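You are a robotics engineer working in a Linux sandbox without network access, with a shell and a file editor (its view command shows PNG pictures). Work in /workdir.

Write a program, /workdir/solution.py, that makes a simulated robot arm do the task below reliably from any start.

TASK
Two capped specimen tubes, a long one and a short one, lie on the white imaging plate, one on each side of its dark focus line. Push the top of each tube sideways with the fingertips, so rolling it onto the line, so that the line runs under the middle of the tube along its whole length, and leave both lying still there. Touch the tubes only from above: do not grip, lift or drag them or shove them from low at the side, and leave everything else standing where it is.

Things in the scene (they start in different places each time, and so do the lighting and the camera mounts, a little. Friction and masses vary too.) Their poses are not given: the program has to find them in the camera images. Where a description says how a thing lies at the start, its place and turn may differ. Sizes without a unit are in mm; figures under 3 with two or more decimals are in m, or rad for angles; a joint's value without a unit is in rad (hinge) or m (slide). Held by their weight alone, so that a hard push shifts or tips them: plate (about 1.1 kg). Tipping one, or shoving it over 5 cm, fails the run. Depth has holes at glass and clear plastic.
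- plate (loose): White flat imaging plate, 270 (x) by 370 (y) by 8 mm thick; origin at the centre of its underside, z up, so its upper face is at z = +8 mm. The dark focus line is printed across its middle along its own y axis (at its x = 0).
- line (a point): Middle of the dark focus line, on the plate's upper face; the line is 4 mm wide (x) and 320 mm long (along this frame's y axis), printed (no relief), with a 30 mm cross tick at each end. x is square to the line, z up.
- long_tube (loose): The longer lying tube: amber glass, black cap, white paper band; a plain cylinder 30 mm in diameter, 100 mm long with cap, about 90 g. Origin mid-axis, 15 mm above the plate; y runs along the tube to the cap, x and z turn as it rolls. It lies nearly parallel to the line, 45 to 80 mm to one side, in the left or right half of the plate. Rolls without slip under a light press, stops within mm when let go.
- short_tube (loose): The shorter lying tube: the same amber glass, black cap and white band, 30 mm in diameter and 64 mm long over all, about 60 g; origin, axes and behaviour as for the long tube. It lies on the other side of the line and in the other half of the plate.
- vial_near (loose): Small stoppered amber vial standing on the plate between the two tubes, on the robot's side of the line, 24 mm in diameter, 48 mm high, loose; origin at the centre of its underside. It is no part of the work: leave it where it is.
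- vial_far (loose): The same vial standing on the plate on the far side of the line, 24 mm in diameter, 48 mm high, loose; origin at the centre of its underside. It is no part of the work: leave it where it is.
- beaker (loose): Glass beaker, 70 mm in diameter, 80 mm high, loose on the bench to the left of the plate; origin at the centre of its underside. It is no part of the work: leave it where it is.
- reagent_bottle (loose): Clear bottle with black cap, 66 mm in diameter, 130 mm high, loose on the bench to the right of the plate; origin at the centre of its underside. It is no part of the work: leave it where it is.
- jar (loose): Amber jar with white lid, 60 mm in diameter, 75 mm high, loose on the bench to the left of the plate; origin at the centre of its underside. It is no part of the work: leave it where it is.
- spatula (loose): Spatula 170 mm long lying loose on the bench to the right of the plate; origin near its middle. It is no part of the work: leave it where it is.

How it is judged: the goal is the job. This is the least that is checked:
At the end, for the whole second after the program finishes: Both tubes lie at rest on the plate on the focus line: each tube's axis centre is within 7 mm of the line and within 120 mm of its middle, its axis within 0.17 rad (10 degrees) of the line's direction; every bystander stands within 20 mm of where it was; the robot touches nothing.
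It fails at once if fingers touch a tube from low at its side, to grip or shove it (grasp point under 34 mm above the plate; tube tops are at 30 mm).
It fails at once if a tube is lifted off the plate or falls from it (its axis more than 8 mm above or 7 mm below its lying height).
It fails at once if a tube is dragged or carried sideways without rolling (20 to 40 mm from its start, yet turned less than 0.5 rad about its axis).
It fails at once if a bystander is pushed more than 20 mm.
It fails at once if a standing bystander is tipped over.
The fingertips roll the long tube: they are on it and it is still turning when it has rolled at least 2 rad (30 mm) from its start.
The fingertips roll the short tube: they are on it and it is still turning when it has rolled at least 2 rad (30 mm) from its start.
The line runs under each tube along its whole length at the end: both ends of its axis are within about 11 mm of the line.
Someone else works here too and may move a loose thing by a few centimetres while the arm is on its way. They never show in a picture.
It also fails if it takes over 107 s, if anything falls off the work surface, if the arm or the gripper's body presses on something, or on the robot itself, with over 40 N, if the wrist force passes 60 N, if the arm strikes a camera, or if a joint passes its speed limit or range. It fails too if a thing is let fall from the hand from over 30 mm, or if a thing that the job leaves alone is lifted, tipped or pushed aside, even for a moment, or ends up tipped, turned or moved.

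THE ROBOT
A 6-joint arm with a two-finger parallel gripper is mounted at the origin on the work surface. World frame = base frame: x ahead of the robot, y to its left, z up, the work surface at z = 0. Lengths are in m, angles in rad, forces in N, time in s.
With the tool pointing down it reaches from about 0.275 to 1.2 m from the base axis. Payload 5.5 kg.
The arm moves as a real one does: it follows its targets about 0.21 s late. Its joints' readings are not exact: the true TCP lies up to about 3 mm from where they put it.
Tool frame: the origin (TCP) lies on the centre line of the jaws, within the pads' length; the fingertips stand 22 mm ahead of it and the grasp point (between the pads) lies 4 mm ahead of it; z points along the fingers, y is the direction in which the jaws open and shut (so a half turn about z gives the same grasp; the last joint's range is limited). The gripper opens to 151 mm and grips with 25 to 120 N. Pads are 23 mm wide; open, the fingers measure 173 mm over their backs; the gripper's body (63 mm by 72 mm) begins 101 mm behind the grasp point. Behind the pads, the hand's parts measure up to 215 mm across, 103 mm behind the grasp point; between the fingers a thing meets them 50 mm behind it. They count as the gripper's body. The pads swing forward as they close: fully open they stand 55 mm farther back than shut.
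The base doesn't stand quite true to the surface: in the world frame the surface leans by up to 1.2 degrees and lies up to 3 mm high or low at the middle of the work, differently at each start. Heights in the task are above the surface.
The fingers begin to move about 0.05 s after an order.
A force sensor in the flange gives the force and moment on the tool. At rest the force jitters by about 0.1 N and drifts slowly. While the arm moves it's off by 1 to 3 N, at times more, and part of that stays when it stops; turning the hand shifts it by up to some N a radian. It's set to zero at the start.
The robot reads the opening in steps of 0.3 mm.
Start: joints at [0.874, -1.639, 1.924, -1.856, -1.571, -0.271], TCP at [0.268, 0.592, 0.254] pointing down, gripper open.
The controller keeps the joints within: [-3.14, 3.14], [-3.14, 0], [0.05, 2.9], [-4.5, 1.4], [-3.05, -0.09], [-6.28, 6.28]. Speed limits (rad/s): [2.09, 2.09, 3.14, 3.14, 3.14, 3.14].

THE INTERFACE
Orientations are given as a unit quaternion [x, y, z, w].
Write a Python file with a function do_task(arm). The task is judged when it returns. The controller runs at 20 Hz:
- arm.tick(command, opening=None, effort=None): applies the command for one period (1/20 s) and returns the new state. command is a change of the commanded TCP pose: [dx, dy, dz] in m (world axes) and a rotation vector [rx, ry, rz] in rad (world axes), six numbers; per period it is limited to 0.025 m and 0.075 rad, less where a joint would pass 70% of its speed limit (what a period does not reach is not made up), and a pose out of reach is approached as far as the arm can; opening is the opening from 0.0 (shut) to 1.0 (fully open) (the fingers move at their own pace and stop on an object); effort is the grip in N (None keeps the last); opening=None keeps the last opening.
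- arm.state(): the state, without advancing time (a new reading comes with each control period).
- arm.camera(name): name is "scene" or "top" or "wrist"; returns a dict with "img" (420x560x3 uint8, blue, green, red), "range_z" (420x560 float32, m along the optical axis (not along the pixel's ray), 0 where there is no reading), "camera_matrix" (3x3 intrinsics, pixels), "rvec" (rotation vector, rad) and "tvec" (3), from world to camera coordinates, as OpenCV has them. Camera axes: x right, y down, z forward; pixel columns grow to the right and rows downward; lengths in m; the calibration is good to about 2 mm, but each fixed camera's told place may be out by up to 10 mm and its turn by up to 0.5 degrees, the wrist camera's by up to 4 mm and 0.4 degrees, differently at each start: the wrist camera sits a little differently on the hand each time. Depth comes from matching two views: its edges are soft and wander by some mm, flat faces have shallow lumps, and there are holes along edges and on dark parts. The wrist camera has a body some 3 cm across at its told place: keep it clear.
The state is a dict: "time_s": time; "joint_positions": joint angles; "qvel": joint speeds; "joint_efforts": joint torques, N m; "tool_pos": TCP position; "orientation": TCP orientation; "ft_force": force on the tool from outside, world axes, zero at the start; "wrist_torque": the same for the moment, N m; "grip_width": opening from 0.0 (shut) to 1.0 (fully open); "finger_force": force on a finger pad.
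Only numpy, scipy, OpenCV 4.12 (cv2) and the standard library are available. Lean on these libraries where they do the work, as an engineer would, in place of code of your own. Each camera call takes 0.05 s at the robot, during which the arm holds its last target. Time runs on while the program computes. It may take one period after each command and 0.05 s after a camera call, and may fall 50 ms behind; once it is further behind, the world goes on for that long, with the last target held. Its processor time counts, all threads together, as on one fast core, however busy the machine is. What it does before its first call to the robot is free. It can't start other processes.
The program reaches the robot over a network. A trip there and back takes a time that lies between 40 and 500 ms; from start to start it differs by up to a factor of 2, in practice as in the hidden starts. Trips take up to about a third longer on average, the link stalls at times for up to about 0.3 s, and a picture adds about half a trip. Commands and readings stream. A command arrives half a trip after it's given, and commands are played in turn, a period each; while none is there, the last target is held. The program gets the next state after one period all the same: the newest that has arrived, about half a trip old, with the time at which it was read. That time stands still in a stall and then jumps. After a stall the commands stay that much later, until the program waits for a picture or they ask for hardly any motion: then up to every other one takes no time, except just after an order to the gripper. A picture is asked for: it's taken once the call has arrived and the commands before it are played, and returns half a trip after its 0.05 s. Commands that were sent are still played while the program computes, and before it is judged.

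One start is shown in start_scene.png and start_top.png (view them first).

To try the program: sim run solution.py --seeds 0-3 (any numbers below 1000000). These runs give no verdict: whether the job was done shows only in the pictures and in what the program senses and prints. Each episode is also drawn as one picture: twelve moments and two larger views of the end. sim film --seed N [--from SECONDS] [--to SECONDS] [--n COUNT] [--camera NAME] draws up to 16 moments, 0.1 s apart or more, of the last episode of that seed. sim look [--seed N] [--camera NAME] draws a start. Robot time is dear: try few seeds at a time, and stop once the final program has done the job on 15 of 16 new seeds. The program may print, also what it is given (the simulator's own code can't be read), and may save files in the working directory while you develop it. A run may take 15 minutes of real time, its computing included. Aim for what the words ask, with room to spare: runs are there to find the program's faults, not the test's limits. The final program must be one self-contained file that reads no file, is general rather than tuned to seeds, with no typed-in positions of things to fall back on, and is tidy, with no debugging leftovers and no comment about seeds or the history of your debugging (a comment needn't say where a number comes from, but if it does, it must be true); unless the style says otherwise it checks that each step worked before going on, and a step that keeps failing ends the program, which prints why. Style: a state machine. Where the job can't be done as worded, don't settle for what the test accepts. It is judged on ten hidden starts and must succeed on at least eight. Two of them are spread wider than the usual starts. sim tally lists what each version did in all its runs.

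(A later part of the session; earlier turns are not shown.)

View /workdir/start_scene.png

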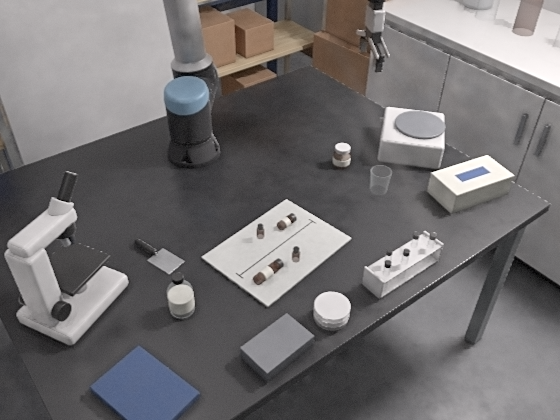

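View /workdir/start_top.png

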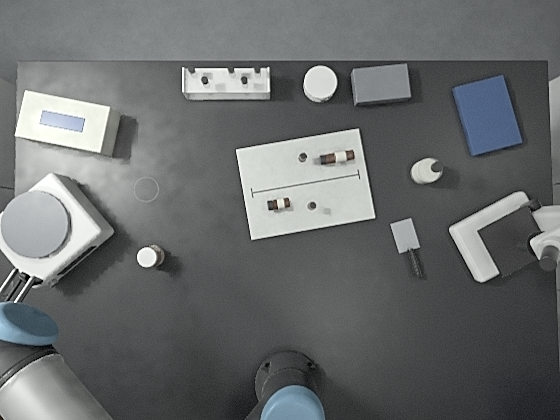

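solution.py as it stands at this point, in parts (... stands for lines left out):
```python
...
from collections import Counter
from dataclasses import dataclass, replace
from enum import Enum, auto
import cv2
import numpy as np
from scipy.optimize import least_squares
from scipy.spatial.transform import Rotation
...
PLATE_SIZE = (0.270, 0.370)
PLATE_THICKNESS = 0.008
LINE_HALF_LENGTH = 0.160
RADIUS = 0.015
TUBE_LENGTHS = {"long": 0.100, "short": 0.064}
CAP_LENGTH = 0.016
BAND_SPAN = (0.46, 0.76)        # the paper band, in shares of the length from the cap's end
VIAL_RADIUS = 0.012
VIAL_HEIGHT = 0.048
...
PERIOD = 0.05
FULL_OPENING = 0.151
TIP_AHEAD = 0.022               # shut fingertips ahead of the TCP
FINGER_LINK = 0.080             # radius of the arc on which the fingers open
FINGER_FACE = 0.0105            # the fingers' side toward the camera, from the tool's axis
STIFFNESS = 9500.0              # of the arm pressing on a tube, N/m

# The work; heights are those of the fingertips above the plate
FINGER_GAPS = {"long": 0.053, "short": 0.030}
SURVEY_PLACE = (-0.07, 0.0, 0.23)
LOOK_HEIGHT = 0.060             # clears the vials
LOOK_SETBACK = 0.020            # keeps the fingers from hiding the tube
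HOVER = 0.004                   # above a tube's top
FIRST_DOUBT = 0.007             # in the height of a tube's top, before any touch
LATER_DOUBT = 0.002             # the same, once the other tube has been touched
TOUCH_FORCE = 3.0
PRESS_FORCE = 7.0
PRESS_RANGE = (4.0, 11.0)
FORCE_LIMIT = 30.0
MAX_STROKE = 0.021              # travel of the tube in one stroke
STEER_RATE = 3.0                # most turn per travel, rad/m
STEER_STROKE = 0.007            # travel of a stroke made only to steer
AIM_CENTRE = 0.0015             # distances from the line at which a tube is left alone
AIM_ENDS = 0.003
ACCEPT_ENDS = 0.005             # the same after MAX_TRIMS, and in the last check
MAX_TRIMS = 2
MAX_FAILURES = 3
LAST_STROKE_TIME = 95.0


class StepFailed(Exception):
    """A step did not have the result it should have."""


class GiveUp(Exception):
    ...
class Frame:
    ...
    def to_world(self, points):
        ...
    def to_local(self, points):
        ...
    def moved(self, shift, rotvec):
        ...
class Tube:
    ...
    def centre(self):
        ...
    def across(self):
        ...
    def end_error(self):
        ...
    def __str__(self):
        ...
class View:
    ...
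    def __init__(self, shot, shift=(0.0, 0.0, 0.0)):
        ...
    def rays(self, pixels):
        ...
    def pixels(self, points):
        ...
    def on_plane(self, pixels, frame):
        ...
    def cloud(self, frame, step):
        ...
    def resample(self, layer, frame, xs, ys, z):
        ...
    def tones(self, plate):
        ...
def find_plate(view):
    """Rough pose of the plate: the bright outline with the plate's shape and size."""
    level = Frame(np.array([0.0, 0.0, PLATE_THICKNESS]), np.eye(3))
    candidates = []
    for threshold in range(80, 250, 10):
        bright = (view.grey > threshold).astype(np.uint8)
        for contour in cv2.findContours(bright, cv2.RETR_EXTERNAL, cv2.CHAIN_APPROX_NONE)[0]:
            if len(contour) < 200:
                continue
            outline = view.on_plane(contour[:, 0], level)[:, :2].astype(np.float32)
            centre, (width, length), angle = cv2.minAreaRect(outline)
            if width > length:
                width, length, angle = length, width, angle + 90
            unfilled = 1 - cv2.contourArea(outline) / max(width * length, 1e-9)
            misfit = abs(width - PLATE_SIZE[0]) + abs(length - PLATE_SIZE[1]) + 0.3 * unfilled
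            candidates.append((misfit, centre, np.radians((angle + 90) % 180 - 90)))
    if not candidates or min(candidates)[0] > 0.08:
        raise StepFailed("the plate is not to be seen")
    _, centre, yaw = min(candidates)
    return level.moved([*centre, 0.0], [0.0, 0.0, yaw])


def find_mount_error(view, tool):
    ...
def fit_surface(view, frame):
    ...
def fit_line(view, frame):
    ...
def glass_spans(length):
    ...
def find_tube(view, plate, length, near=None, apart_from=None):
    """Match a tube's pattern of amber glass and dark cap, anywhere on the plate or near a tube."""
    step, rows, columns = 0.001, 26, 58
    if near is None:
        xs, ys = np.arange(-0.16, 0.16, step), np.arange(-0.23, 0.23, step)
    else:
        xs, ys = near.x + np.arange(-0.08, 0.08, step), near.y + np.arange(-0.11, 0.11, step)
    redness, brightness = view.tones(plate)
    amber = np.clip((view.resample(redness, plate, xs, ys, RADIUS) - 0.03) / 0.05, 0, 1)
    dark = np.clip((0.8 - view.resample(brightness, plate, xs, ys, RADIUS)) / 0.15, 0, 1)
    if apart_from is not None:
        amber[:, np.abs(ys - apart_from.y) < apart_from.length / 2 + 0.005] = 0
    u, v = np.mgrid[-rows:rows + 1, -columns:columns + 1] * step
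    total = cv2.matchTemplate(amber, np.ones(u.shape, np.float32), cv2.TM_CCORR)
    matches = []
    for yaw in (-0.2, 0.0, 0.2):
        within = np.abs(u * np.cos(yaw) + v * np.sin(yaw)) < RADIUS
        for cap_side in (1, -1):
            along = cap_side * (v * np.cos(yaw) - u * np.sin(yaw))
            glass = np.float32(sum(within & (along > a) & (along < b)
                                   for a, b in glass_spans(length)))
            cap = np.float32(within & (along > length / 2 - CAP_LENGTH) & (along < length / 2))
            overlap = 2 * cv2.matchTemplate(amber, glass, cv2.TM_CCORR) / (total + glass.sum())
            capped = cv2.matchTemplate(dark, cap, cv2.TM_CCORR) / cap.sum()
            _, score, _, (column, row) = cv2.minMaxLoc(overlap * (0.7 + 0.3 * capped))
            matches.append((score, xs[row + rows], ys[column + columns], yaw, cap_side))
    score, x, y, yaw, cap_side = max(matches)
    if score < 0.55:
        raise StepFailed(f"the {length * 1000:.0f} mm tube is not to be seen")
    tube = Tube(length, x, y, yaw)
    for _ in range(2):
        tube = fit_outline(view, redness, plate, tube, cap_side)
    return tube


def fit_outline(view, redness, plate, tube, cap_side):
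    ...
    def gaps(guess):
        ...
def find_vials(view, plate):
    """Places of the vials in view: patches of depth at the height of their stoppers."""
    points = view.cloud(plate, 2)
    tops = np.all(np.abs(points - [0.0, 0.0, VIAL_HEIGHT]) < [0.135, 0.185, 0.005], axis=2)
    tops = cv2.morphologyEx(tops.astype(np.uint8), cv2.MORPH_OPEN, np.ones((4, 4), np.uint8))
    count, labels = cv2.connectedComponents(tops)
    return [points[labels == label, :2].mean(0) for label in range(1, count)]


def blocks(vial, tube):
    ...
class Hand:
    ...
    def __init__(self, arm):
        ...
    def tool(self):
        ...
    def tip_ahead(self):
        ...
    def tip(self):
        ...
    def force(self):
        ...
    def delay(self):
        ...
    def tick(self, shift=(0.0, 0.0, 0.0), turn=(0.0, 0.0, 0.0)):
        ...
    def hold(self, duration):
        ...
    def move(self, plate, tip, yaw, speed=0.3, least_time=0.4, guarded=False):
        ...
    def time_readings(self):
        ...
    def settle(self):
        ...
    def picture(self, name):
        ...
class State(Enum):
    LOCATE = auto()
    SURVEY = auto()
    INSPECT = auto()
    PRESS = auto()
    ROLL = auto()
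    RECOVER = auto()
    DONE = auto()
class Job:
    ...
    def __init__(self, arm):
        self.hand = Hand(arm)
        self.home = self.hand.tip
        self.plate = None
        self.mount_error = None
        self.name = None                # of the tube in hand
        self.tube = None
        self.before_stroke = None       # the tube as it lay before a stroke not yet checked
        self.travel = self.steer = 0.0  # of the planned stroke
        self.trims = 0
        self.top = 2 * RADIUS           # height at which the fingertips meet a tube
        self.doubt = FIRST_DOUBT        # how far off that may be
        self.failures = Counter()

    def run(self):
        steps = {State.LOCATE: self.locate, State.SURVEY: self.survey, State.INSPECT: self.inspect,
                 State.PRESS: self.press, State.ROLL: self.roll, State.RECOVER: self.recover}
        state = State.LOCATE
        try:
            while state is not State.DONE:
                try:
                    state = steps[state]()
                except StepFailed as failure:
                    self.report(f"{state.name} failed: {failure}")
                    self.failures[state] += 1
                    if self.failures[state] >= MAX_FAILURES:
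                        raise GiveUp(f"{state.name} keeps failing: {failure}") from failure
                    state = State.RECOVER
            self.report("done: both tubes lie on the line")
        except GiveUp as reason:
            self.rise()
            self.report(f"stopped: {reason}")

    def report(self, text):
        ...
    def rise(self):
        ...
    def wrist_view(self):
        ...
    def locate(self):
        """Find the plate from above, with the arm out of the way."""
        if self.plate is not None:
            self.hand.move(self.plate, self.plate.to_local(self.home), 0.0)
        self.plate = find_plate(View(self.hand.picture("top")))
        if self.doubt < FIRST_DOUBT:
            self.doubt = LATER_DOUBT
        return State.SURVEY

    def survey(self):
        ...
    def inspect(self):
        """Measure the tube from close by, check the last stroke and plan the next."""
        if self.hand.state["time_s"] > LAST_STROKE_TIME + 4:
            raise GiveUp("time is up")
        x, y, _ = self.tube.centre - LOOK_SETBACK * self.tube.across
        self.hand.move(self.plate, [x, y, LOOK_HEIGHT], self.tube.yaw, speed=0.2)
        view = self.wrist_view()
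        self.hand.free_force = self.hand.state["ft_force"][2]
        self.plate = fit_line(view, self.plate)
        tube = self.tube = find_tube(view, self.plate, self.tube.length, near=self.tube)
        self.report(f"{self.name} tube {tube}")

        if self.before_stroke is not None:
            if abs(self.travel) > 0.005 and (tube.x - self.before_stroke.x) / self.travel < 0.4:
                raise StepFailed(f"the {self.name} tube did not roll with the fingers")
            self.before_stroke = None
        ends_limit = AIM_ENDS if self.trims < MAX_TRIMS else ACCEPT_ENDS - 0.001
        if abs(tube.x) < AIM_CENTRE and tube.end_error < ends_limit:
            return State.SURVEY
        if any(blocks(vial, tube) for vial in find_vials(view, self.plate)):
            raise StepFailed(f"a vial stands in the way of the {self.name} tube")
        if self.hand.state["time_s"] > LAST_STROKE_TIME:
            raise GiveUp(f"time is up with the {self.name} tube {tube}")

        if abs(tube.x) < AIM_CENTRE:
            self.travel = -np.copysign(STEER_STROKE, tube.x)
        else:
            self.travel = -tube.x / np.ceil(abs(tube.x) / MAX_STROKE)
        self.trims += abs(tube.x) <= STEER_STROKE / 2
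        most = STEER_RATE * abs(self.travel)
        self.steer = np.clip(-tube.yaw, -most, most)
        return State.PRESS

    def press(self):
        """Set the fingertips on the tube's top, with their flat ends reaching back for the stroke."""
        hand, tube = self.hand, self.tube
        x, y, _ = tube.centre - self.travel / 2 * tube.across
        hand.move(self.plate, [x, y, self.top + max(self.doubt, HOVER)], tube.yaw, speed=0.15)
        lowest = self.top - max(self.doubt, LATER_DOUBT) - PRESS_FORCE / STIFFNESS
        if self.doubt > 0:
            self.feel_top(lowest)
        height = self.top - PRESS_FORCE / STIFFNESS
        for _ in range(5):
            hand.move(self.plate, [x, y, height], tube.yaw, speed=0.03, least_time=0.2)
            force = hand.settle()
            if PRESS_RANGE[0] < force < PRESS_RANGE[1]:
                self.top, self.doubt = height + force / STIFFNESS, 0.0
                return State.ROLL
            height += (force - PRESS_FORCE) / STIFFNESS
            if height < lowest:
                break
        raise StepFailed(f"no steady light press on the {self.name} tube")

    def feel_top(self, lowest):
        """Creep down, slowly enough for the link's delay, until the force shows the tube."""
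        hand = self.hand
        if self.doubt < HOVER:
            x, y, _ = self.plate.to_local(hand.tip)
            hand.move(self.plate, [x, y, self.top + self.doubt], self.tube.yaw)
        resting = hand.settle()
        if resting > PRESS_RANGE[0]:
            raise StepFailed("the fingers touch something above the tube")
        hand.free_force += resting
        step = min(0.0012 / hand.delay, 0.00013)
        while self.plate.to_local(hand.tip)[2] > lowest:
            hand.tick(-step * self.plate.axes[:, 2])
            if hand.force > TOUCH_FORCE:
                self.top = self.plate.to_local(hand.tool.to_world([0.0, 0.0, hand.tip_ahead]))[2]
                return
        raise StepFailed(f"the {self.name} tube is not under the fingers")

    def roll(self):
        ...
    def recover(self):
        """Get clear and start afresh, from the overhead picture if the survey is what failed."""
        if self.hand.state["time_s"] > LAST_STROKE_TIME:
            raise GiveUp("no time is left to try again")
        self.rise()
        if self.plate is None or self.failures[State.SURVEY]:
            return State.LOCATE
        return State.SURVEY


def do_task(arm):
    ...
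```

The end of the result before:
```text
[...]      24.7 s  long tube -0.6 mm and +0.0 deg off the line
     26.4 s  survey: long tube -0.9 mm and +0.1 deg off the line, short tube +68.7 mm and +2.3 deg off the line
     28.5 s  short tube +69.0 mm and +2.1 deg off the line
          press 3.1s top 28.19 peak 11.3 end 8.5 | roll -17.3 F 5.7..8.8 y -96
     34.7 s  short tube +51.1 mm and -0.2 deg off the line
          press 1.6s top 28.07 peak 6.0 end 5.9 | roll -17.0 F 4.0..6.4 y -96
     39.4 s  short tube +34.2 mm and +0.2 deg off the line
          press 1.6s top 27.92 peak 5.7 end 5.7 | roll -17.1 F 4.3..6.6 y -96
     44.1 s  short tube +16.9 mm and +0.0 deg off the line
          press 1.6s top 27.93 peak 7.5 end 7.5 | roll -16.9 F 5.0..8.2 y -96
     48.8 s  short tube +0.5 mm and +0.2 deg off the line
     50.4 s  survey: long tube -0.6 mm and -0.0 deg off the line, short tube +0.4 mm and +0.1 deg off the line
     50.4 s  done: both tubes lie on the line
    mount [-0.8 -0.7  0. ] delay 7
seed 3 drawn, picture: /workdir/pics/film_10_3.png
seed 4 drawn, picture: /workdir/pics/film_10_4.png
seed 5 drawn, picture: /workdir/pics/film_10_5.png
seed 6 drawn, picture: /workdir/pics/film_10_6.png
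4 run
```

```bash
cd /workdir; cat > t4.py <<'E'
import pickle,glob,sys,re
src=open('solution.py').read().replace("    if score < 0.55:","    SC.append((round(score,2),round(max(m[0] for m in matches if m[4]!=cap_side),2)))\n    if score < 0.55:").replace("    _, centre, yaw = min(candidates)","    _, centre, yaw = min(candidates); SC.append(round(_,3))")
SC=[]; exec(src)
for f in sorted(glob.glob('d/r_*'))[-int(sys.argv[1]):]:
  log,pics=pickle.load(open(f,'rb')); SC.clear(); print(f)
  v=View(pics[0][2]); F=find_plate(v)
  try:
    F=fit_line(v,fit_surface(v,F)); a=find_tube(v,F,.1); b=find_tube(v,F,.064,apart_from=a); print('  top',np.round(np.array([a.x,a.y,b.x,b.y])*1e3))
  except StepFailed as e: print('  top',e)
  print('  ',SC); SC.clear(); V=[]
  for tag,n,c,s,fr,me,name in pics[1:]:
    if n!='wrist': continue
    v=View(c,Rotation.from_quat(s['orientation']).apply(pics[-1][5])); F=Frame(*fr)
    if tag=='survey': F=fit_surface(v,F)
    F=fit_line(v,F)
    if tag=='survey':
      a=find_tube(v,F,.1); b=find_tube(v,F,.064,apart_from=a); T={'long':a,'short':b}; print('  sur',np.round(np.array([a.x,a.y,b.x,b.y])*1e3),[np.round(p*1e3).tolist() for p in find_vials(v,F)])
    else: T[name]=find_tube(v,F,T[name].length,near=T[name]); V.append([tuple(int(q*1e3) for q in p) for p in find_vials(v,F)])
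  print('   min score',min(s[0] for s in SC),'min cap margin',round(min(s[0]-s[1] for s in SC),2)); print('  ',V)
E
python3 t4.py 6
```

```text
d/r_1799217664085.pkl
  top [ 54. -95. -59.  98.]
   [0.008, (0.86, 0.58), (0.81, 0.63)]
  sur [ 55. -98. -59.  97.] [[70.0, -7.0], [-57.0, -8.0]]
  sur [ -1. -97. -59.  97.] [[72.0, -7.0], [-56.0, -7.0]]
  sur [ -1. -97.   0.  97.] [[61.0, -7.0], [-64.0, -9.0]]
   min score 0.84 min cap margin 0.12
   [[(78, -13)], [(77, -12)], [(76, -10)], [(75, -10)], [(70, -2), (-65, -7)], [(75, -5), (-65, -8)], [(75, -4), (-66, -7)], [(75, -4), (-65, -7)]]
d/r_1799217681144.pkl
  top [  64. -104.  -69.   94.]
   [0.008, (0.87, 0.58), (0.79, 0.58)]
  sur [  65. -118.  -69.   83.] [[51.0, -16.0], [-59.0, -18.0]]
  sur [  -1. -119.  -69.   83.] [[55.0, -17.0], [-55.0, -18.0]]
  sur [  -1. -119.   -0.   83.] [[54.0, -17.0], [-52.0, -18.0]]
   min score 0.83 min cap margin 0.19
   [[(71, -28)], [(67, -23)], [(67, -28)], [(66, -28)], [(65, -23), (-47, -24)], [(62, -18), (-59, -17)], [(62, -13), (-57, -16)], [(64, -18), (-58, -17)], [(66, -20), (-55, -16)], [(65, -19), (-58, -17)]]
d/r_1799217752307.pkl
  top [-78.  93.  47. -89.]
   [0.008, (0.8, 0.55), (0.68, 0.5)]
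  sur [-78.  96.  47. -89.] [[57.0, 2.0], [-42.0, 4.0]]
  sur [ -1.  96.  47. -89.] [[58.0, 0.0], [-51.0, 4.0]]
  sur [ -1.  96.   1. -88.] [[64.0, 2.0], [-52.0, 3.0]]
   min score 0.88 min cap margin 0.15
   [[(-52, 5)], [(66, 3), (-50, 6)], [(67, 2), (-51, 5)], [(68, 1), (-47, 3)], [(68, 3)], [(71, -5)], [(68, 0), (-36, -2)], [(68, -1), (-44, 0)], [(68, -2), (-46, 0)]]
d/r_1799217755136.pkl
  top [  70. -103.  -77.   94.]
   [0.007, (0.86, 0.64), (0.82, 0.71)]
  sur [ 71. -94. -76. 105.] [[61.0, 7.0], [-53.0, 7.0]]
  sur [  1. -95. -76. 105.] [[63.0, 7.0], [-60.0, 7.0]]
  sur [  0. -95.  -0. 106.] [[65.0, 7.0]]
   min score 0.85 min cap margin 0.05
   [[(77, 2)], [(76, 2)], [(74, 3), (-45, -1)], [(74, 3), (-43, -4)], [(74, 4), (-59, 3)], [(-66, 11)], [(72, 10), (-67, 9)], [(72, 11), (-68, 9)], [(73, 10), (-66, 10)], [(74, 9), (-67, 9)]]
d/r_1799217755894.pkl
  top [ -46.   97.   68. -102.]
   [0.008, (0.83, 0.57), (0.74, 0.54)]
  sur [-45. 106.  69. -97.] [[43.0, 7.0], [-45.0, 8.0]]
  sur [ -1. 106.  69. -97.] [[48.0, 7.0], [-55.0, 9.0]]
  sur [ -1. 107.   0. -98.] [[49.0, 8.0], [-49.0, 9.0]]
   min score 0.88 min cap margin 0.2
   [[(55, 13), (-50, 11)], [(56, 11), (-48, 10)], [(56, 10), (-47, 7)], [(57, 12), (-45, 8)], [(59, 4), (-37, 0)], [(61, 0), (-39, 0)], [(60, 1), (-52, 8)], [(58, 3), (-51, 6)], [(57, 6), (-48, 6)]]
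d/r_1799217756278.pkl
  top [ 76. -95. -59.  94.]
   [0.007, (0.87, 0.59), (0.81, 0.67)]
  sur [ 75. -93. -58.  98.] [[69.0, -5.0], [-48.0, 5.0]]
  sur [  1. -94. -59.  98.] [[71.0, -4.0], [-51.0, 7.0]]
  sur [  0. -94.   1.  98.] [[74.0, -5.0], [-58.0, 7.0]]
   min score 0.83 min cap margin 0.1
   [[(86, -7)], [(87, -10)], [(86, -8), (-30, -8)], [(85, -9), (-41, -3)], [(84, -9), (-53, 2)], [(-58, 9)], [(83, -1), (-59, 8)], [(84, -2), (-59, 8)], [(84, 0), (-58, 8)]]
```

```bash
cd /workdir; cat > t5.py <<'E'
import pickle,glob
from solution import *
log,pics=pickle.load(open('d/r_1799217681144.pkl','rb')); R=[]
for k in (1,2,5,7,8):
  tag,n,c,s,fr,me,name=pics[k]
  v=View(c,Rotation.from_quat(s['orientation']).apply(pics[-1][5])); F=fit_line(v,fit_surface(v,Frame(*fr)))
  P=v.cloud(F,1); h=cv2.applyColorMap(np.clip(P[...,2]/.06*255,0,255).astype('uint8'),20); h[v.depth==0]=0
  u,w=v.pixels(F.to_world([.06,-.017,.04])).astype(int); sl=np.s_[w-45:w+45,u-45:u+45]
  im=c['img'].copy()
  for p in find_vials(v,F): cv2.circle(im,tuple(v.pixels(F.to_world([*p,.048])).astype(int).tolist()),1,(0,255,0))
  R.append(cv2.resize(np.vstack([im[sl],h[sl]]),None,fx=4,fy=4,interpolation=0)); print(F.to_local(v.eye),np.round([v.on_plane([[u,w]],F)[0]],3))
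cv2.imwrite('d/b.png',np.hstack(R))
E
python3 t5.py
```

View /workdir/d/b.png

```text
[ 0.00483279 -0.00347013  0.45585753] [[ 0.066 -0.017  0.   ]]
[ 0.12995824 -0.12564436  0.27778382] [[0.049 0.002 0.   ]]
[ 0.08187712 -0.12420433  0.27734691] [[0.057 0.002 0.   ]]
[ 0.01449922 -0.0084      0.44725724] [[ 0.065 -0.017  0.   ]]
Traceback (most recent call last):
  File "/workdir/t5.py", line 11, in <module>
    R.append(cv2.resize(np.vstack([im[sl],h[sl]]),None,fx=4,fy=4,interpolation=0)); print(F.to_local(v.eye),np.round([v.on_plane([[u,w]],F)[0]],3))
             ~~~~~~~~~~^^^^^^^^^^^^^^^^^^^^^^^^^^^^^^^^^^^^^^^^^^^^^^^^^^^^^^^^^^
cv2.error: OpenCV(4.12.0) /io/opencv/modules/imgproc/src/resize.cpp:4208: error: (-215:Assertion failed) !ssize.empty() in function 'resize'
```

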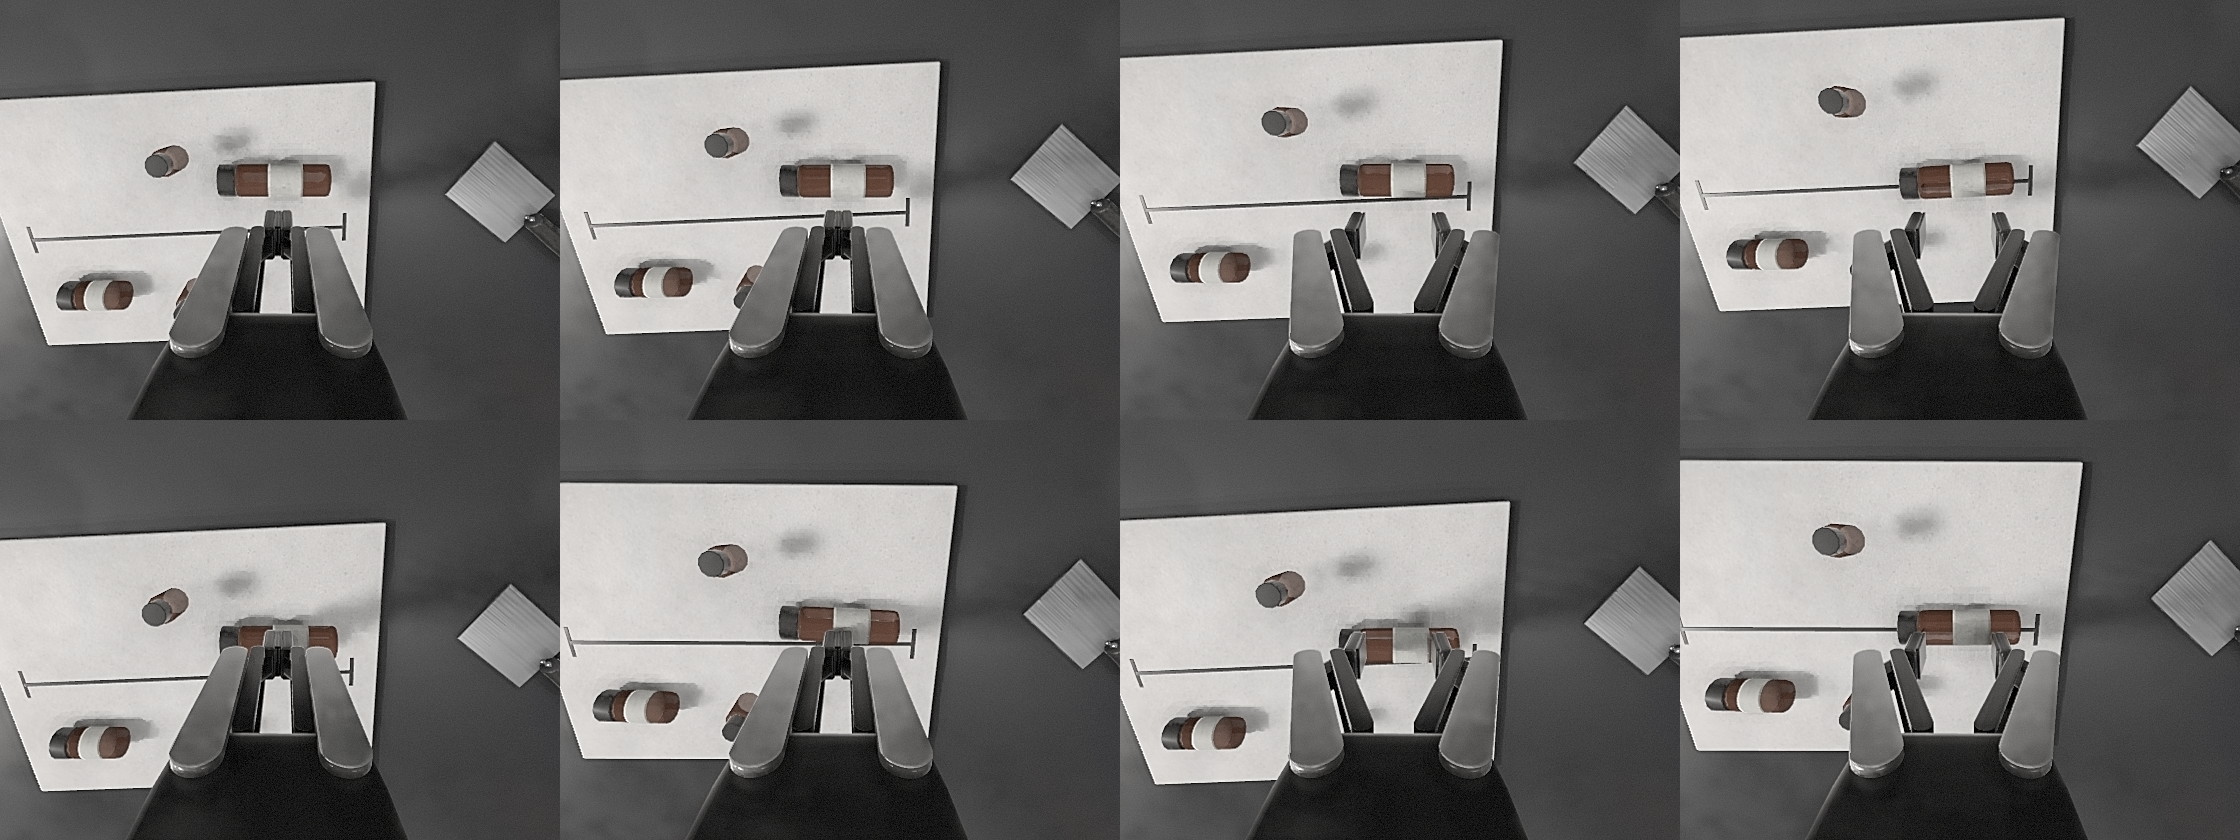

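```bash
cd /workdir; python3 - <<'E'
s=open('solution.py').read()
def rep(a,b):
    global s
    assert s.count(a)==1,a
    s=s.replace(a,b)
rep("np.ones((4, 4), np.uint8)","np.ones((5, 5), np.uint8)")
rep("points[labels == label, :2].mean(0)","np.median(points[labels == label, :2], axis=0)")
rep("FIRST_DOUBT = 0.007 ","FIRST_DOUBT = 0.008 ")
rep("LATER_DOUBT = 0.002             # the same, once the other tube has been touched",
    "LATER_DOUBT = 0.004             # the same, once a tube has been touched elsewhere")
rep("MAX_FAILURES = 3\nLAST_STROKE_TIME = 95.0","MAX_FAILURES = 3\nLAST_STROKE_TIME = 93.0\nDEADLINE = 102.0")
rep("""        if self.hand.state["time_s"] > LAST_STROKE_TIME + 4:
            raise GiveUp("time is up")
""","")
rep("""            while state is not State.DONE:
                try:
""","""            while state is not State.DONE:
                if self.hand.state["time_s"] > DEADLINE:
                    raise GiveUp(f"time is up before {state.name}")
                try:
""")
rep("""                    state = State.RECOVER
""","""                    self.failed_state, state = state, State.RECOVER
""")
rep("""        self.failures = Counter()
""","""        self.failures = Counter()
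        self.failed_state = None
""")
rep("""        if self.plate is None or self.failures[State.SURVEY]:
            return State.LOCATE
        return State.SURVEY
""","""        return State.LOCATE if self.failed_state in (State.LOCATE, State.SURVEY) else State.SURVEY
""")
rep("""        if self.doubt < FIRST_DOUBT:
            self.doubt = LATER_DOUBT
        return State.SURVEY
""","""        return State.SURVEY
""")
rep("""        tube = self.tube = find_tube(view, self.plate, self.tube.length, near=self.tube)
        self.report(f"{self.name} tube {tube}")
""","""        expected = self.tube
        tube = self.tube = find_tube(view, self.plate, expected.length, near=expected)
        self.report(f"{self.name} tube {tube}")
        if np.linalg.norm(tube.centre - expected.centre) > 0.008:
            self.doubt = max(self.doubt, LATER_DOUBT)
""")
rep("""        lowest = self.top - max(self.doubt, LATER_DOUBT) - PRESS_FORCE / STIFFNESS
""","""        lowest = self.top - max(self.doubt, LATER_DOUBT) - 0.002
""")
rep("""        if self.doubt < HOVER:
            x, y, _ = self.plate.to_local(hand.tip)
            hand.move(self.plate, [x, y, self.top + self.doubt], self.tube.yaw)
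""","")
rep("""        if resting > PRESS_RANGE[0]:
""","""        if resting > PRESS_FORCE:
""")
rep("""        self.name = None                # of the tube in hand""","""        self.name = None                # of the tube being rolled""")
rep("""        if self.plate is not None:
            self.hand.move(self.plate, self.plate.to_local(self.home), 0.0)
""","""        if self.plate is not None:
            self.hand.gap = 0.0
            self.hand.move(self.plate, self.plate.to_local(self.home), 0.0)
""")
open('solution.py','w').write(s)
E
python3 t4.py 6 | grep -v top; awk 'length>100' solution.py
# stress wrapper: extra link delay, plus a one-off false tube position to exercise recovery
cat > slow.py <<'E'

class Slow:
    def __init__(s,arm): s.a=arm; s.q=[]; s.h=[arm.state()]*6
    def state(s): return s.h[0]
    def tick(s,c,opening=None,effort=None):
        s.q.append((c,opening)); c,o=s.q.pop(0) if len(s.q)>5 else ([0]*6,None)
        s.h=s.h[1:]+[s.a.tick(c,opening=o)]; return s.h[0]
    def camera(s,n):
        for i in range(5): s.tick([0]*6)
        c=s.a.camera(n)
        for i in range(10): s.tick([0]*6)
        return c
_do=do_task; _ft=find_tube; _n=[0]
def find_tube(*a,**k):
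    t=_ft(*a,**k); _n[0]+=1
    if _n[0]==4: t.x+=.03*np.sign(t.x); print('INJECT')
    return t
def do_task(arm): _do(Slow(arm))
E
cat solution.py tail.py slow.py > stress.py; sed -i 's/        if self.before_stroke is not None:/        if False:/' stress.py;  sim run stress.py --seeds 7
```

```text
d/r_1799217664085.pkl
   [0.008, (0.86, 0.58), (0.81, 0.63)]
  sur [ 55. -98. -59.  97.] [[76.0, -6.0]]
  sur [ -1. -97. -59.  97.] [[78.0, -6.0], [-63.0, -7.0]]
  sur [ -1. -97.   0.  97.] [[-61.0, -5.0]]
   min score 0.84 min cap margin 0.12
   [[(78, -8)], [(77, -7)], [(76, -6)], [(77, -7)], [(74, -4), (-62, -4)], [(76, -4), (-62, -4)], [(76, -4), (-61, -3)], [(76, -4), (-61, -4)]]
d/r_1799217681144.pkl
   [0.008, (0.87, 0.58), (0.79, 0.58)]
  sur [  65. -118.  -69.   83.] [[65.0, -17.0], [-58.0, -17.0]]
  sur [  -1. -119.  -69.   83.] [[65.0, -17.0], [-57.0, -17.0]]
  sur [  -1. -119.   -0.   83.] [[65.0, -17.0]]
   min score 0.83 min cap margin 0.19
   [[(68, -22)], [(67, -20)], [(67, -20)], [(66, -19)], [(66, -20), (-56, -15)], [(64, -17), (-57, -15)], [(65, -16), (-57, -15)], [(65, -17), (-57, -16)], [(66, -18), (-56, -17)], [(66, -18), (-57, -15)]]
d/r_1799217752307.pkl
   [0.008, (0.8, 0.55), (0.68, 0.5)]
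  sur [-78.  96.  47. -89.] [[69.0, 3.0], [-51.0, 7.0]]
  sur [ -1.  96.  47. -89.] [[69.0, 2.0], [-50.0, 5.0]]
  sur [ -1.  96.   1. -88.] [[-50.0, 6.0]]
   min score 0.88 min cap margin 0.15
   [[(-50, 6)], [(68, 3), (-51, 6)], [(69, 3), (-49, 6)], [(69, 3)], [(69, 3)], [(68, 3)], [(71, 1)], [(69, 1), (-48, 4)], [(69, 0), (-47, 2)]]
d/r_1799217755136.pkl
   [0.007, (0.86, 0.64), (0.82, 0.71)]
  sur [ 71. -94. -76. 105.] [[75.0, 10.0]]
  sur [  1. -95. -76. 105.] [[74.0, 11.0]]
  sur [  0. -95.  -0. 106.] [[75.0, 10.0]]
   min score 0.85 min cap margin 0.05
   [[(76, 8)], [(77, 7)], [(76, 7)], [(75, 8), (-61, 11)], [(75, 8), (-63, 10)], [(-66, 11)], [(73, 11), (-65, 11)], [(75, 10), (-66, 12)], [(75, 11), (-64, 12)], [(75, 11), (-64, 11)]]
d/r_1799217755894.pkl
   [0.008, (0.83, 0.57), (0.74, 0.54)]
  sur [-45. 106.  69. -97.] []
  sur [ -1. 106.  69. -97.] [[57.0, 10.0], [-52.0, 11.0]]
  sur [ -1. 107.   0. -98.] [[59.0, 11.0], [-50.0, 13.0]]
   min score 0.88 min cap margin 0.2
   [[(57, 12), (-50, 11)], [(57, 13), (-47, 10)], [(58, 11), (-48, 7)], [(57, 10)], [(59, 8), (-47, 8)], [(59, 8), (-49, 9)], [(59, 9), (-49, 8)], [(58, 9), (-48, 8)], [(58, 9), (-47, 8)]]
d/r_1799217756278.pkl
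   [0.007, (0.87, 0.59), (0.81, 0.67)]
  sur [ 75. -93. -58.  98.] [[85.0, -4.0], [-57.0, 9.0]]
  sur [  1. -94. -59.  98.] [[85.0, -3.0]]
  sur [  0. -94.   1.  98.] [[85.0, -4.0], [-57.0, 10.0]]
   min score 0.83 min cap margin 0.1
   [[(87, -6)], [(88, -5)], [(87, -5)], [(87, -5), (-56, 10)], [(86, -5), (-56, 7)], [(-57, 10)], [(85, -2), (-56, 10)], [(87, -1), (-56, 10)], [(86, -2), (-57, 10)]]
            self.hand.move(self.plate, [x, y, LOOK_HEIGHT], np.arctan2(heading[1], heading[0]), 0.15)
        """Set the fingertips on the tube's top, with their flat ends reaching back for the stroke."""
seed 7: ran (98.57 s, 0.28 s of it while the program computed)
  peaks (forces smoothed over 0.04 s; joint_speed as a share of its limit): {'wrist_N': 12.47, 'joint_speed': 0.36}
  printed:
      5.7 s  survey: long tube +72.9 mm and +1.7 deg off the line, short tube -69.5 mm and -0.5 deg off the line
      8.7 s  long tube +73.2 mm and +1.9 deg off the line
          press 9.8s top 30.19 peak 12.3 end 7.1 | roll -18.3 F 5.9..7.4 y -93
    INJECT
     22.3 s  long tube +84.1 mm and -0.1 deg off the line
     31.4 s  PRESS failed: the long tube is not under the fingers
     34.6 s  survey: long tube +53.9 mm and -0.0 deg off the line, short tube -69.4 mm and -0.9 deg off the line
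     37.5 s  long tube +54.3 mm and +0.0 deg off the line
          press 7.2s top 30.01 peak 12.2 end 6.9 | roll -18.1 F 5.8..6.9 y -93
     48.6 s  long tube +36.4 mm and +0.0 deg off the line
          press 2.1s top 29.90 peak 6.3 end 6.3 | roll -18.2 F 5.4..7.1 y -93
     54.5 s  long tube +17.8 mm and +0.2 deg off the line
          press 2.1s top 29.73 peak 5.8 end 5.8 | roll -17.8 F 4.9..6.6 y -93
     60.4 s  long tube +0.8 mm and +0.1 deg off the line
     62.8 s  survey: long tube +0.4 mm and -0.2 deg off the line, short tube -69.4 mm and -1.0 deg off the line
     65.5 s  short tube -69.5 mm and -1.4 deg off the line
          press 7.4s top 29.17 peak 12.6 end 7.6 | roll 17.4 F 7.1..7.9 y 104
     76.8 s  short tube -52.5 mm and +0.4 deg off the line
          press 2.0s top 29.25 peak 8.1 end 8.1 | roll 17.5 F 8.2..9.5 y 105
     82.7 s  short tube -34.1 mm and +0.3 deg off the line
          press 2.0s top 29.38 peak 8.8 end 8.8 | roll 17.1 F 8.1..9.8 y 105
     88.5 s  short tube -18.6 mm and -0.5 deg off the line
          press 2.0s top 29.39 peak 7.4 end 7.4 | roll 18.6 F 7.6..8.9 y 105
     94.4 s  short tube +0.3 mm and -0.3 deg off the line
     96.8 s  survey: long tube +0.6 mm and -0.1 deg off the line, short tube +0.5 mm and -0.3 deg off the line
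     96.8 s  done: both tubes lie on the line
    mount [0.1 1.3 0. ] delay 17
seed 7 drawn, picture: /workdir/pics/film_11_7.png
1 run
```

```bash
cd /workdir; python3 - <<'E'
s=open('solution.py').read()
s=s.replace("""            self.hand.move(self.plate, [x, y, LOOK_HEIGHT], np.arctan2(heading[1], heading[0]), 0.15)
""","""            yaw = np.arctan2(heading[1], heading[0])
            self.hand.move(self.plate, [x, y, LOOK_HEIGHT], yaw, speed=0.15)
""")
s=s.replace("Set the fingertips on the tube's top, with their flat ends reaching back for the stroke.","Press lightly on the tube's top, set back so that the stroke stays on the flat ends.")
open('solution.py','w').write(s)
E
sim run solution.py --seeds 100-107 | grep -vE ' s  (long|short) tube|printed'
```

```text
seed 100: ran (52.79 s, 0.12 s of it while the program computed)
  peaks (forces smoothed over 0.04 s; joint_speed as a share of its limit): {'wrist_N': 9.32, 'joint_speed': 0.34}
      4.2 s  survey: long tube -46.1 mm and +2.6 deg off the line, short tube +68.8 mm and -1.0 deg off the line
     26.3 s  survey: long tube -0.6 mm and +0.1 deg off the line, short tube +69.0 mm and -1.5 deg off the line
     51.3 s  survey: long tube -0.1 mm and -0.1 deg off the line, short tube +1.0 mm and -0.1 deg off the line
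     51.3 s  done: both tubes lie on the line
seed 101: ran (59.11 s, 0.12 s of it while the program computed)
  peaks (forces smoothed over 0.04 s; joint_speed as a share of its limit): {'wrist_N': 10.68, 'joint_speed': 0.45}
      4.6 s  survey: long tube +78.8 mm and -0.7 deg off the line, short tube -69.5 mm and +1.4 deg off the line
     32.5 s  survey: long tube -0.8 mm and +0.1 deg off the line, short tube -69.5 mm and +1.5 deg off the line
     57.6 s  survey: long tube -0.5 mm and +0.1 deg off the line, short tube -0.3 mm and -0.1 deg off the line
     57.6 s  done: both tubes lie on the line
seed 102: ran (55.3 s, 0.16 s of it while the program computed)
  peaks (forces smoothed over 0.04 s; joint_speed as a share of its limit): {'wrist_N': 10.5, 'joint_speed': 0.43}
      4.1 s  survey: long tube +79.6 mm and +0.3 deg off the line, short tube -55.9 mm and -0.6 deg off the line
     33.6 s  survey: long tube -0.2 mm and +0.0 deg off the line, short tube -55.8 mm and -1.1 deg off the line
     53.8 s  survey: long tube -0.2 mm and +0.1 deg off the line, short tube -0.6 mm and -0.1 deg off the line
     53.8 s  done: both tubes lie on the line
seed 103: ran (52.88 s, 0.12 s of it while the program computed)
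  peaks (forces smoothed over 0.04 s; joint_speed as a share of its limit): {'wrist_N': 12.29, 'joint_speed': 0.5}
      4.7 s  survey: long tube -49.7 mm and +1.0 deg off the line, short tube +69.7 mm and +1.4 deg off the line
     26.5 s  survey: long tube -0.2 mm and +0.0 deg off the line, short tube +69.6 mm and +1.4 deg off the line
     51.4 s  survey: long tube -0.2 mm and +0.2 deg off the line, short tube +0.2 mm and -0.2 deg off the line
     51.4 s  done: both tubes lie on the line
seed 104: ran (57.45 s, 0.21 s of it while the program computed)
  peaks (forces smoothed over 0.04 s; joint_speed as a share of its limit): {'wrist_N': 9.86, 'joint_speed': 0.33}
      4.2 s  survey: long tube -66.9 mm and -0.4 deg off the line, short tube +67.4 mm and +0.5 deg off the line
     31.0 s  survey: long tube +0.2 mm and -0.1 deg off the line, short tube +67.4 mm and +0.3 deg off the line
     56.0 s  survey: long tube +0.3 mm and -0.1 deg off the line, short tube +0.7 mm and +0.2 deg off the line
     56.0 s  done: both tubes lie on the line
seed 105: ran (55.58 s, 0.19 s of it while the program computed)
  peaks (forces smoothed over 0.04 s; joint_speed as a share of its limit): {'wrist_N': 9.27, 'joint_speed': 0.35}
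      3.8 s  survey: long tube +66.5 mm and +0.3 deg off the line, short tube -66.1 mm and +1.5 deg off the line
     29.5 s  survey: long tube +0.9 mm and +0.0 deg off the line, short tube -66.1 mm and +1.6 deg off the line
     54.1 s  survey: long tube +0.9 mm and -0.1 deg off the line, short tube +0.2 mm and -0.2 deg off the line
     54.1 s  done: both tubes lie on the line
seed 106: ran (47.23 s, 0.16 s of it while the program computed)
  peaks (forces smoothed over 0.04 s; joint_speed as a share of its limit): {'wrist_N': 9.1, 'joint_speed': 0.44}
      4.3 s  survey: long tube -46.0 mm and -1.6 deg off the line, short tube +56.3 mm and -2.2 deg off the line
     26.1 s  survey: long tube -0.2 mm and +0.1 deg off the line, short tube +56.3 mm and -2.5 deg off the line
     45.8 s  survey: long tube -0.1 mm and +0.2 deg off the line, short tube -0.4 mm and -0.1 deg off the line
     45.8 s  done: both tubes lie on the line
seed 107: ran (49.78 s, 0.13 s of it while the program computed)
  peaks (forces smoothed over 0.04 s; joint_speed as a share of its limit): {'wrist_N': 9.57, 'joint_speed': 0.47}
      4.1 s  survey: long tube +50.8 mm and +2.8 deg off the line, short tube -62.7 mm and -1.4 deg off the line
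     24.5 s  survey: long tube -0.3 mm and -0.0 deg off the line, short tube -62.7 mm and -1.3 deg off the line
     48.4 s  survey: long tube -0.3 mm and +0.0 deg off the line, short tube -0.4 mm and -0.0 deg off the line
     48.4 s  done: both tubes lie on the line
seed 100 drawn, picture: /workdir/pics/film_19_100.png
seed 101 drawn, picture: /workdir/pics/film_19_101.png
seed 102 drawn, picture: /workdir/pics/film_19_102.png
seed 103 drawn, picture: /workdir/pics/film_19_103.png
seed 104 drawn, picture: /workdir/pics/film_19_104.png
seed 105 drawn, picture: /workdir/pics/film_19_105.png
seed 106 drawn, picture: /workdir/pics/film_19_106.png
seed 107 drawn, picture: /workdir/pics/film_19_107.png
8 run
```

```bash
cd /workdir; sim run solution.py --seeds 108-115 > d/o.txt; grep -vE ' s  (long|short) tube|printed|drawn' d/o.txt; sim tally; python3 -c "
import cv2,numpy as np,glob
T=[]
for s in range(100,116):
  im=cv2.imread(glob.glob(f'pics/film_*_{s}.png')[0]); T.append(im[675:945,110:490])
cv2.imwrite('d/b.png',np.vstack([np.hstack(T[i:i+4]) for i in range(0,16,4)]))
T=[]
for s in range(100,116):
  im=cv2.imread(glob.glob(f'pics/film_*_{s}.png')[0]); T.append(cv2.resize(np.hstack([im[50:200,30:270],im[500:650,930:1170]]),None,fx=1,fy=1))
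cv2.imwrite('d/a.png',np.vstack([np.hstack(T[i:i+4]) for i in range(0,16,4)]))"
```

View /workdir/d/b.png

View /workdir/d/a.png

```text
seed 108: ran (53.04 s, 0.12 s of it while the program computed)
  peaks (forces smoothed over 0.04 s; joint_speed as a share of its limit): {'wrist_N': 11.61, 'joint_speed': 0.48}
      4.2 s  survey: long tube +60.5 mm and +2.3 deg off the line, short tube -71.5 mm and +0.4 deg off the line
     26.1 s  survey: long tube +0.1 mm and +0.1 deg off the line, short tube -71.6 mm and +0.4 deg off the line
     51.6 s  survey: long tube +0.3 mm and +0.1 deg off the line, short tube +0.4 mm and +0.1 deg off the line
     51.6 s  done: both tubes lie on the line
seed 109: ran (52.57 s, 0.1 s of it while the program computed)
  peaks (forces smoothed over 0.04 s; joint_speed as a share of its limit): {'wrist_N': 12.23, 'joint_speed': 0.42}
      4.2 s  survey: long tube -58.8 mm and +0.0 deg off the line, short tube +63.9 mm and +0.1 deg off the line
     26.6 s  survey: long tube +0.2 mm and +0.0 deg off the line, short tube +63.9 mm and +0.1 deg off the line
     51.1 s  survey: long tube +0.4 mm and +0.0 deg off the line, short tube +0.1 mm and -0.0 deg off the line
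     51.1 s  done: both tubes lie on the line
seed 110: ran (50.65 s, 0.12 s of it while the program computed)
  peaks (forces smoothed over 0.04 s; joint_speed as a share of its limit): {'wrist_N': 9.25, 'joint_speed': 0.39}
      3.7 s  survey: long tube -71.5 mm and +1.3 deg off the line, short tube +48.4 mm and -1.4 deg off the line
     30.2 s  survey: long tube +0.3 mm and -0.0 deg off the line, short tube +48.4 mm and -1.3 deg off the line
     49.2 s  survey: long tube +0.2 mm and -0.0 deg off the line, short tube -0.1 mm and -0.5 deg off the line
     49.2 s  done: both tubes lie on the line
seed 111: ran (48.27 s, 0.07 s of it while the program computed)
  peaks (forces smoothed over 0.04 s; joint_speed as a share of its limit): {'wrist_N': 10.57, 'joint_speed': 0.45}
      4.2 s  survey: long tube -52.9 mm and +2.6 deg off the line, short tube +53.6 mm and +1.4 deg off the line
     26.8 s  survey: long tube -0.9 mm and +0.2 deg off the line, short tube +53.4 mm and +1.3 deg off the line
     46.8 s  survey: long tube -0.9 mm and +0.1 deg off the line, short tube -0.5 mm and -0.1 deg off the line
     46.8 s  done: both tubes lie on the line
seed 112: ran (52.36 s, 0.12 s of it while the program computed)
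  peaks (forces smoothed over 0.04 s; joint_speed as a share of its limit): {'wrist_N': 10.84, 'joint_speed': 0.33}
      4.2 s  survey: long tube -77.2 mm and -1.7 deg off the line, short tube +55.9 mm and +2.0 deg off the line
     30.8 s  survey: long tube -0.5 mm and +0.0 deg off the line, short tube +56.1 mm and +2.3 deg off the line
     50.9 s  survey: long tube -0.3 mm and -0.0 deg off the line, short tube +0.4 mm and -0.4 deg off the line
     50.9 s  done: both tubes lie on the line
seed 113: ran (51.04 s, 0.21 s of it while the program computed)
  peaks (forces smoothed over 0.04 s; joint_speed as a share of its limit): {'wrist_N': 9.97, 'joint_speed': 0.44}
      4.1 s  survey: long tube +46.5 mm and -2.0 deg off the line, short tube -63.9 mm and +1.0 deg off the line
     25.5 s  survey: long tube -0.8 mm and -1.4 deg off the line, short tube -63.7 mm and +0.7 deg off the line
     49.6 s  survey: long tube -0.7 mm and -1.4 deg off the line, short tube -0.7 mm and -0.0 deg off the line
     49.6 s  done: both tubes lie on the line
seed 114: ran (51.71 s, 0.21 s of it while the program computed)
  peaks (forces smoothed over 0.04 s; joint_speed as a share of its limit): {'wrist_N': 10.42, 'joint_speed': 0.45}
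      4.3 s  survey: long tube -58.6 mm and +0.1 deg off the line, short tube +76.3 mm and -2.9 deg off the line
     25.3 s  survey: long tube +0.5 mm and -0.0 deg off the line, short tube +76.4 mm and -2.9 deg off the line
     50.3 s  survey: long tube +0.5 mm and +0.1 deg off the line, short tube +0.4 mm and -0.1 deg off the line
     50.3 s  done: both tubes lie on the line
seed 115: ran (50.37 s, 0.15 s of it while the program computed)
  peaks (forces smoothed over 0.04 s; joint_speed as a share of its limit): {'wrist_N': 9.79, 'joint_speed': 0.46}
      4.3 s  survey: long tube +52.5 mm and -0.4 deg off the line, short tube -79.7 mm and -1.3 deg off the line
     24.4 s  survey: long tube -0.5 mm and +0.1 deg off the line, short tube -79.8 mm and -1.5 deg off the line
     49.0 s  survey: long tube -0.5 mm and +0.0 deg off the line, short tube -0.4 mm and -0.4 deg off the line
     49.0 s  done: both tubes lie on the line
8 run
version 1, p0.py: 1 runs, on seeds 0; peak wrist force 0 N, highest fall 0 mm, largest shift of a thing to be left alone 0 mm
version 2, p1.py: 2 runs, on seeds 1-2; peak wrist force 2 N, highest fall 0 mm, largest shift of a thing to be left alone 0 mm
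version 3, p2.py: 1 runs, on seeds 2; peak wrist force 12 N, highest fall 0 mm, largest shift of a thing to be left alone 0 mm
version 4, dev.py: 6 runs, on seeds 1-6; peak wrist force 11 N, highest fall 0 mm, largest shift of a thing to be left alone 0 mm
version 5, stress.py: 1 runs, on seeds 7; peak wrist force 12 N, highest fall 0 mm, largest shift of a thing to be left alone 0 mm
version 6, solution.py as it stands: 16 runs, on seeds 100-115; peak wrist force 12 N, highest fall 0 mm, largest shift of a thing to be left alone 0 mm
```

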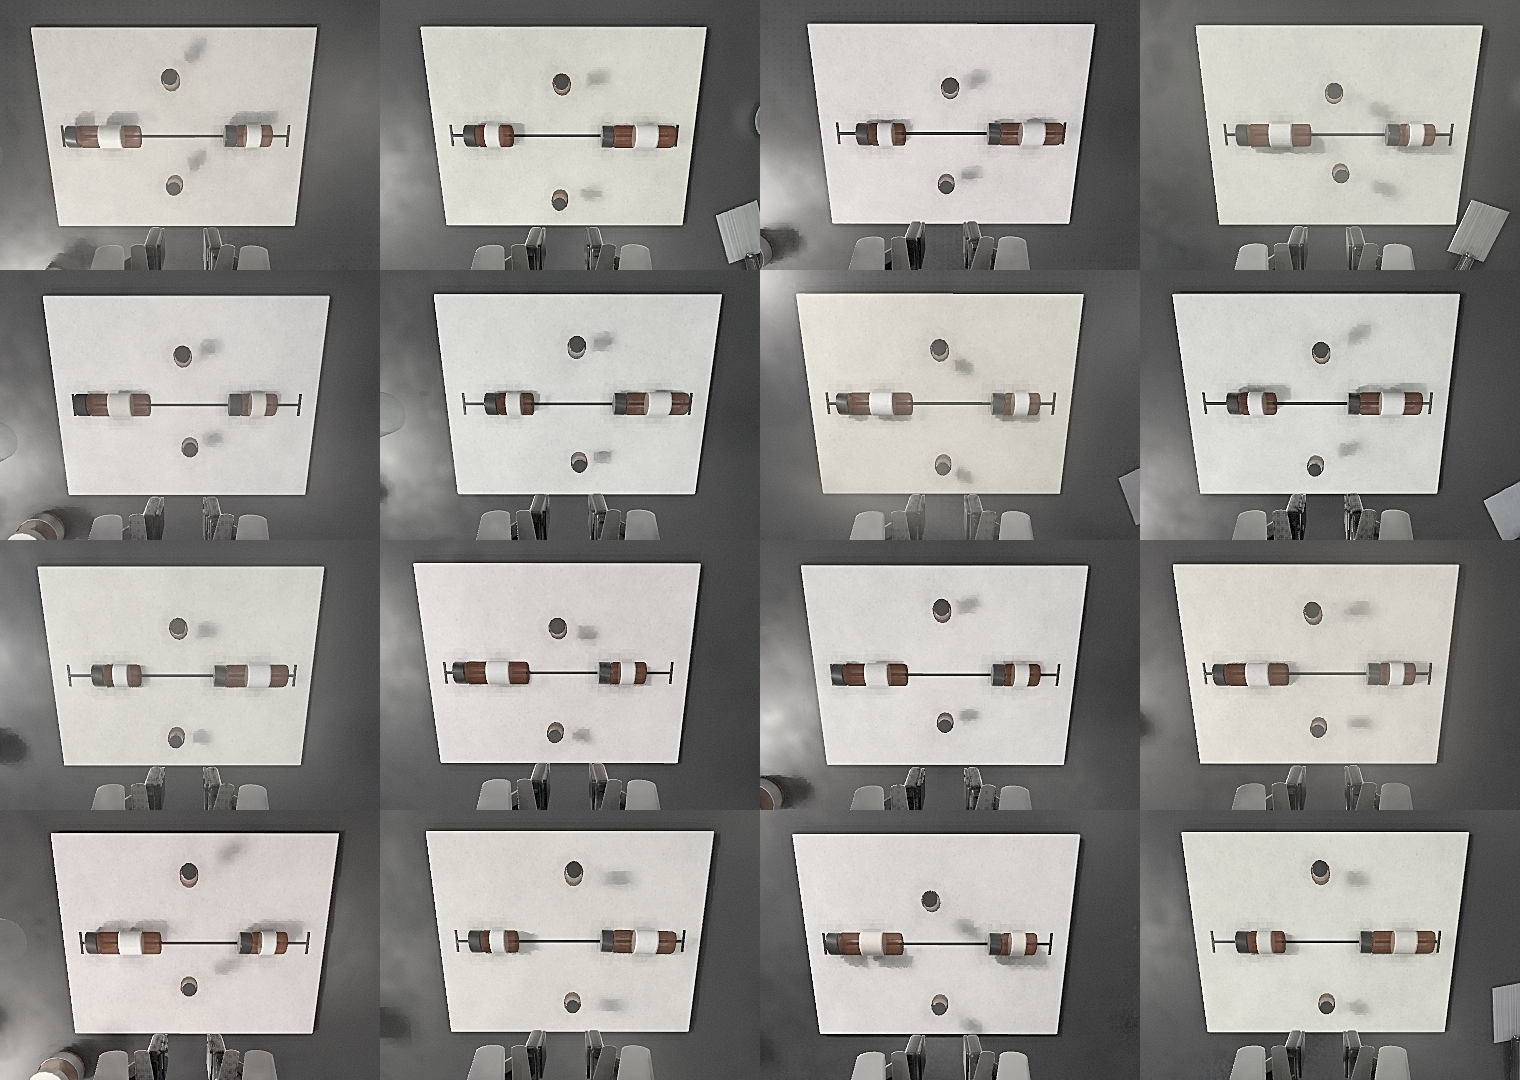

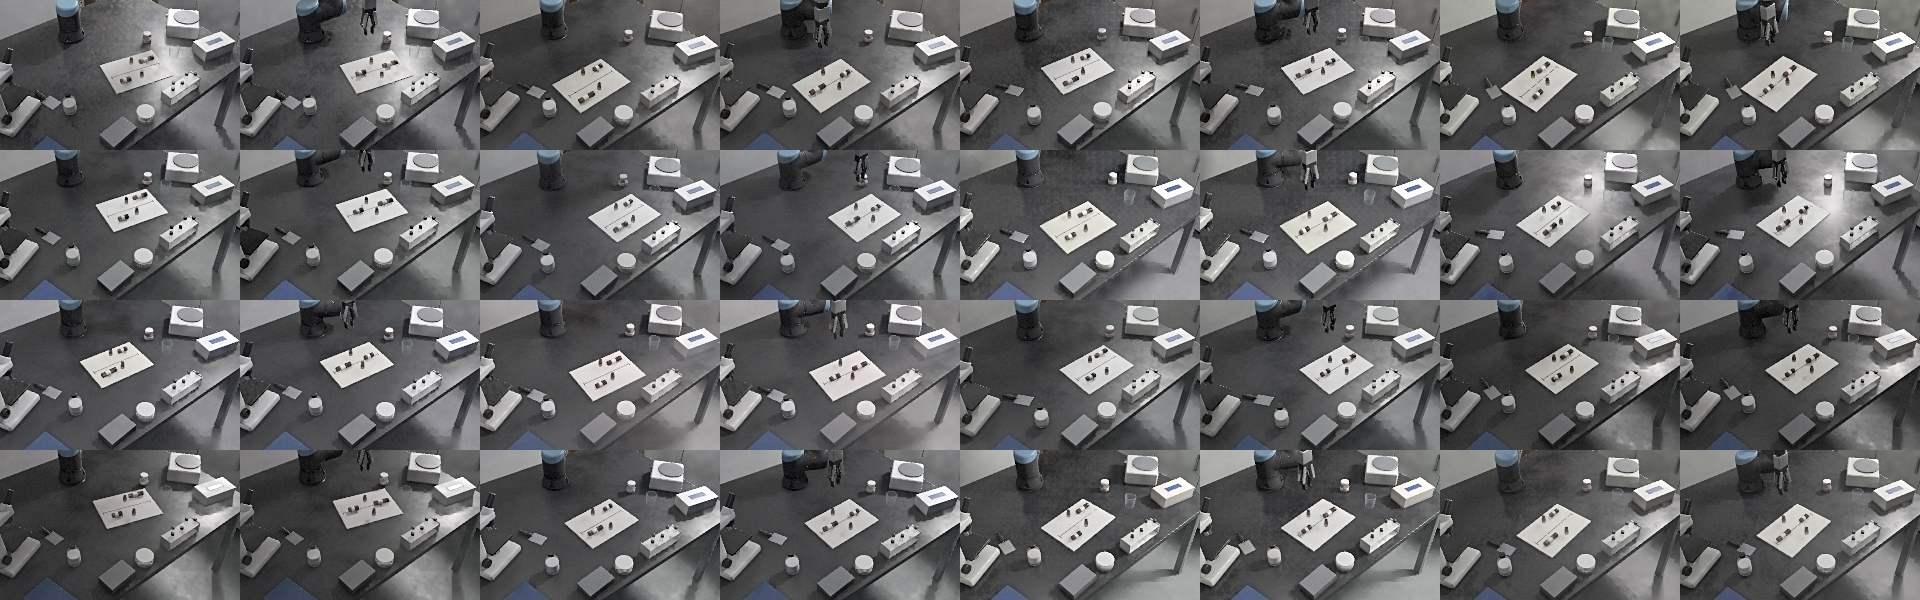

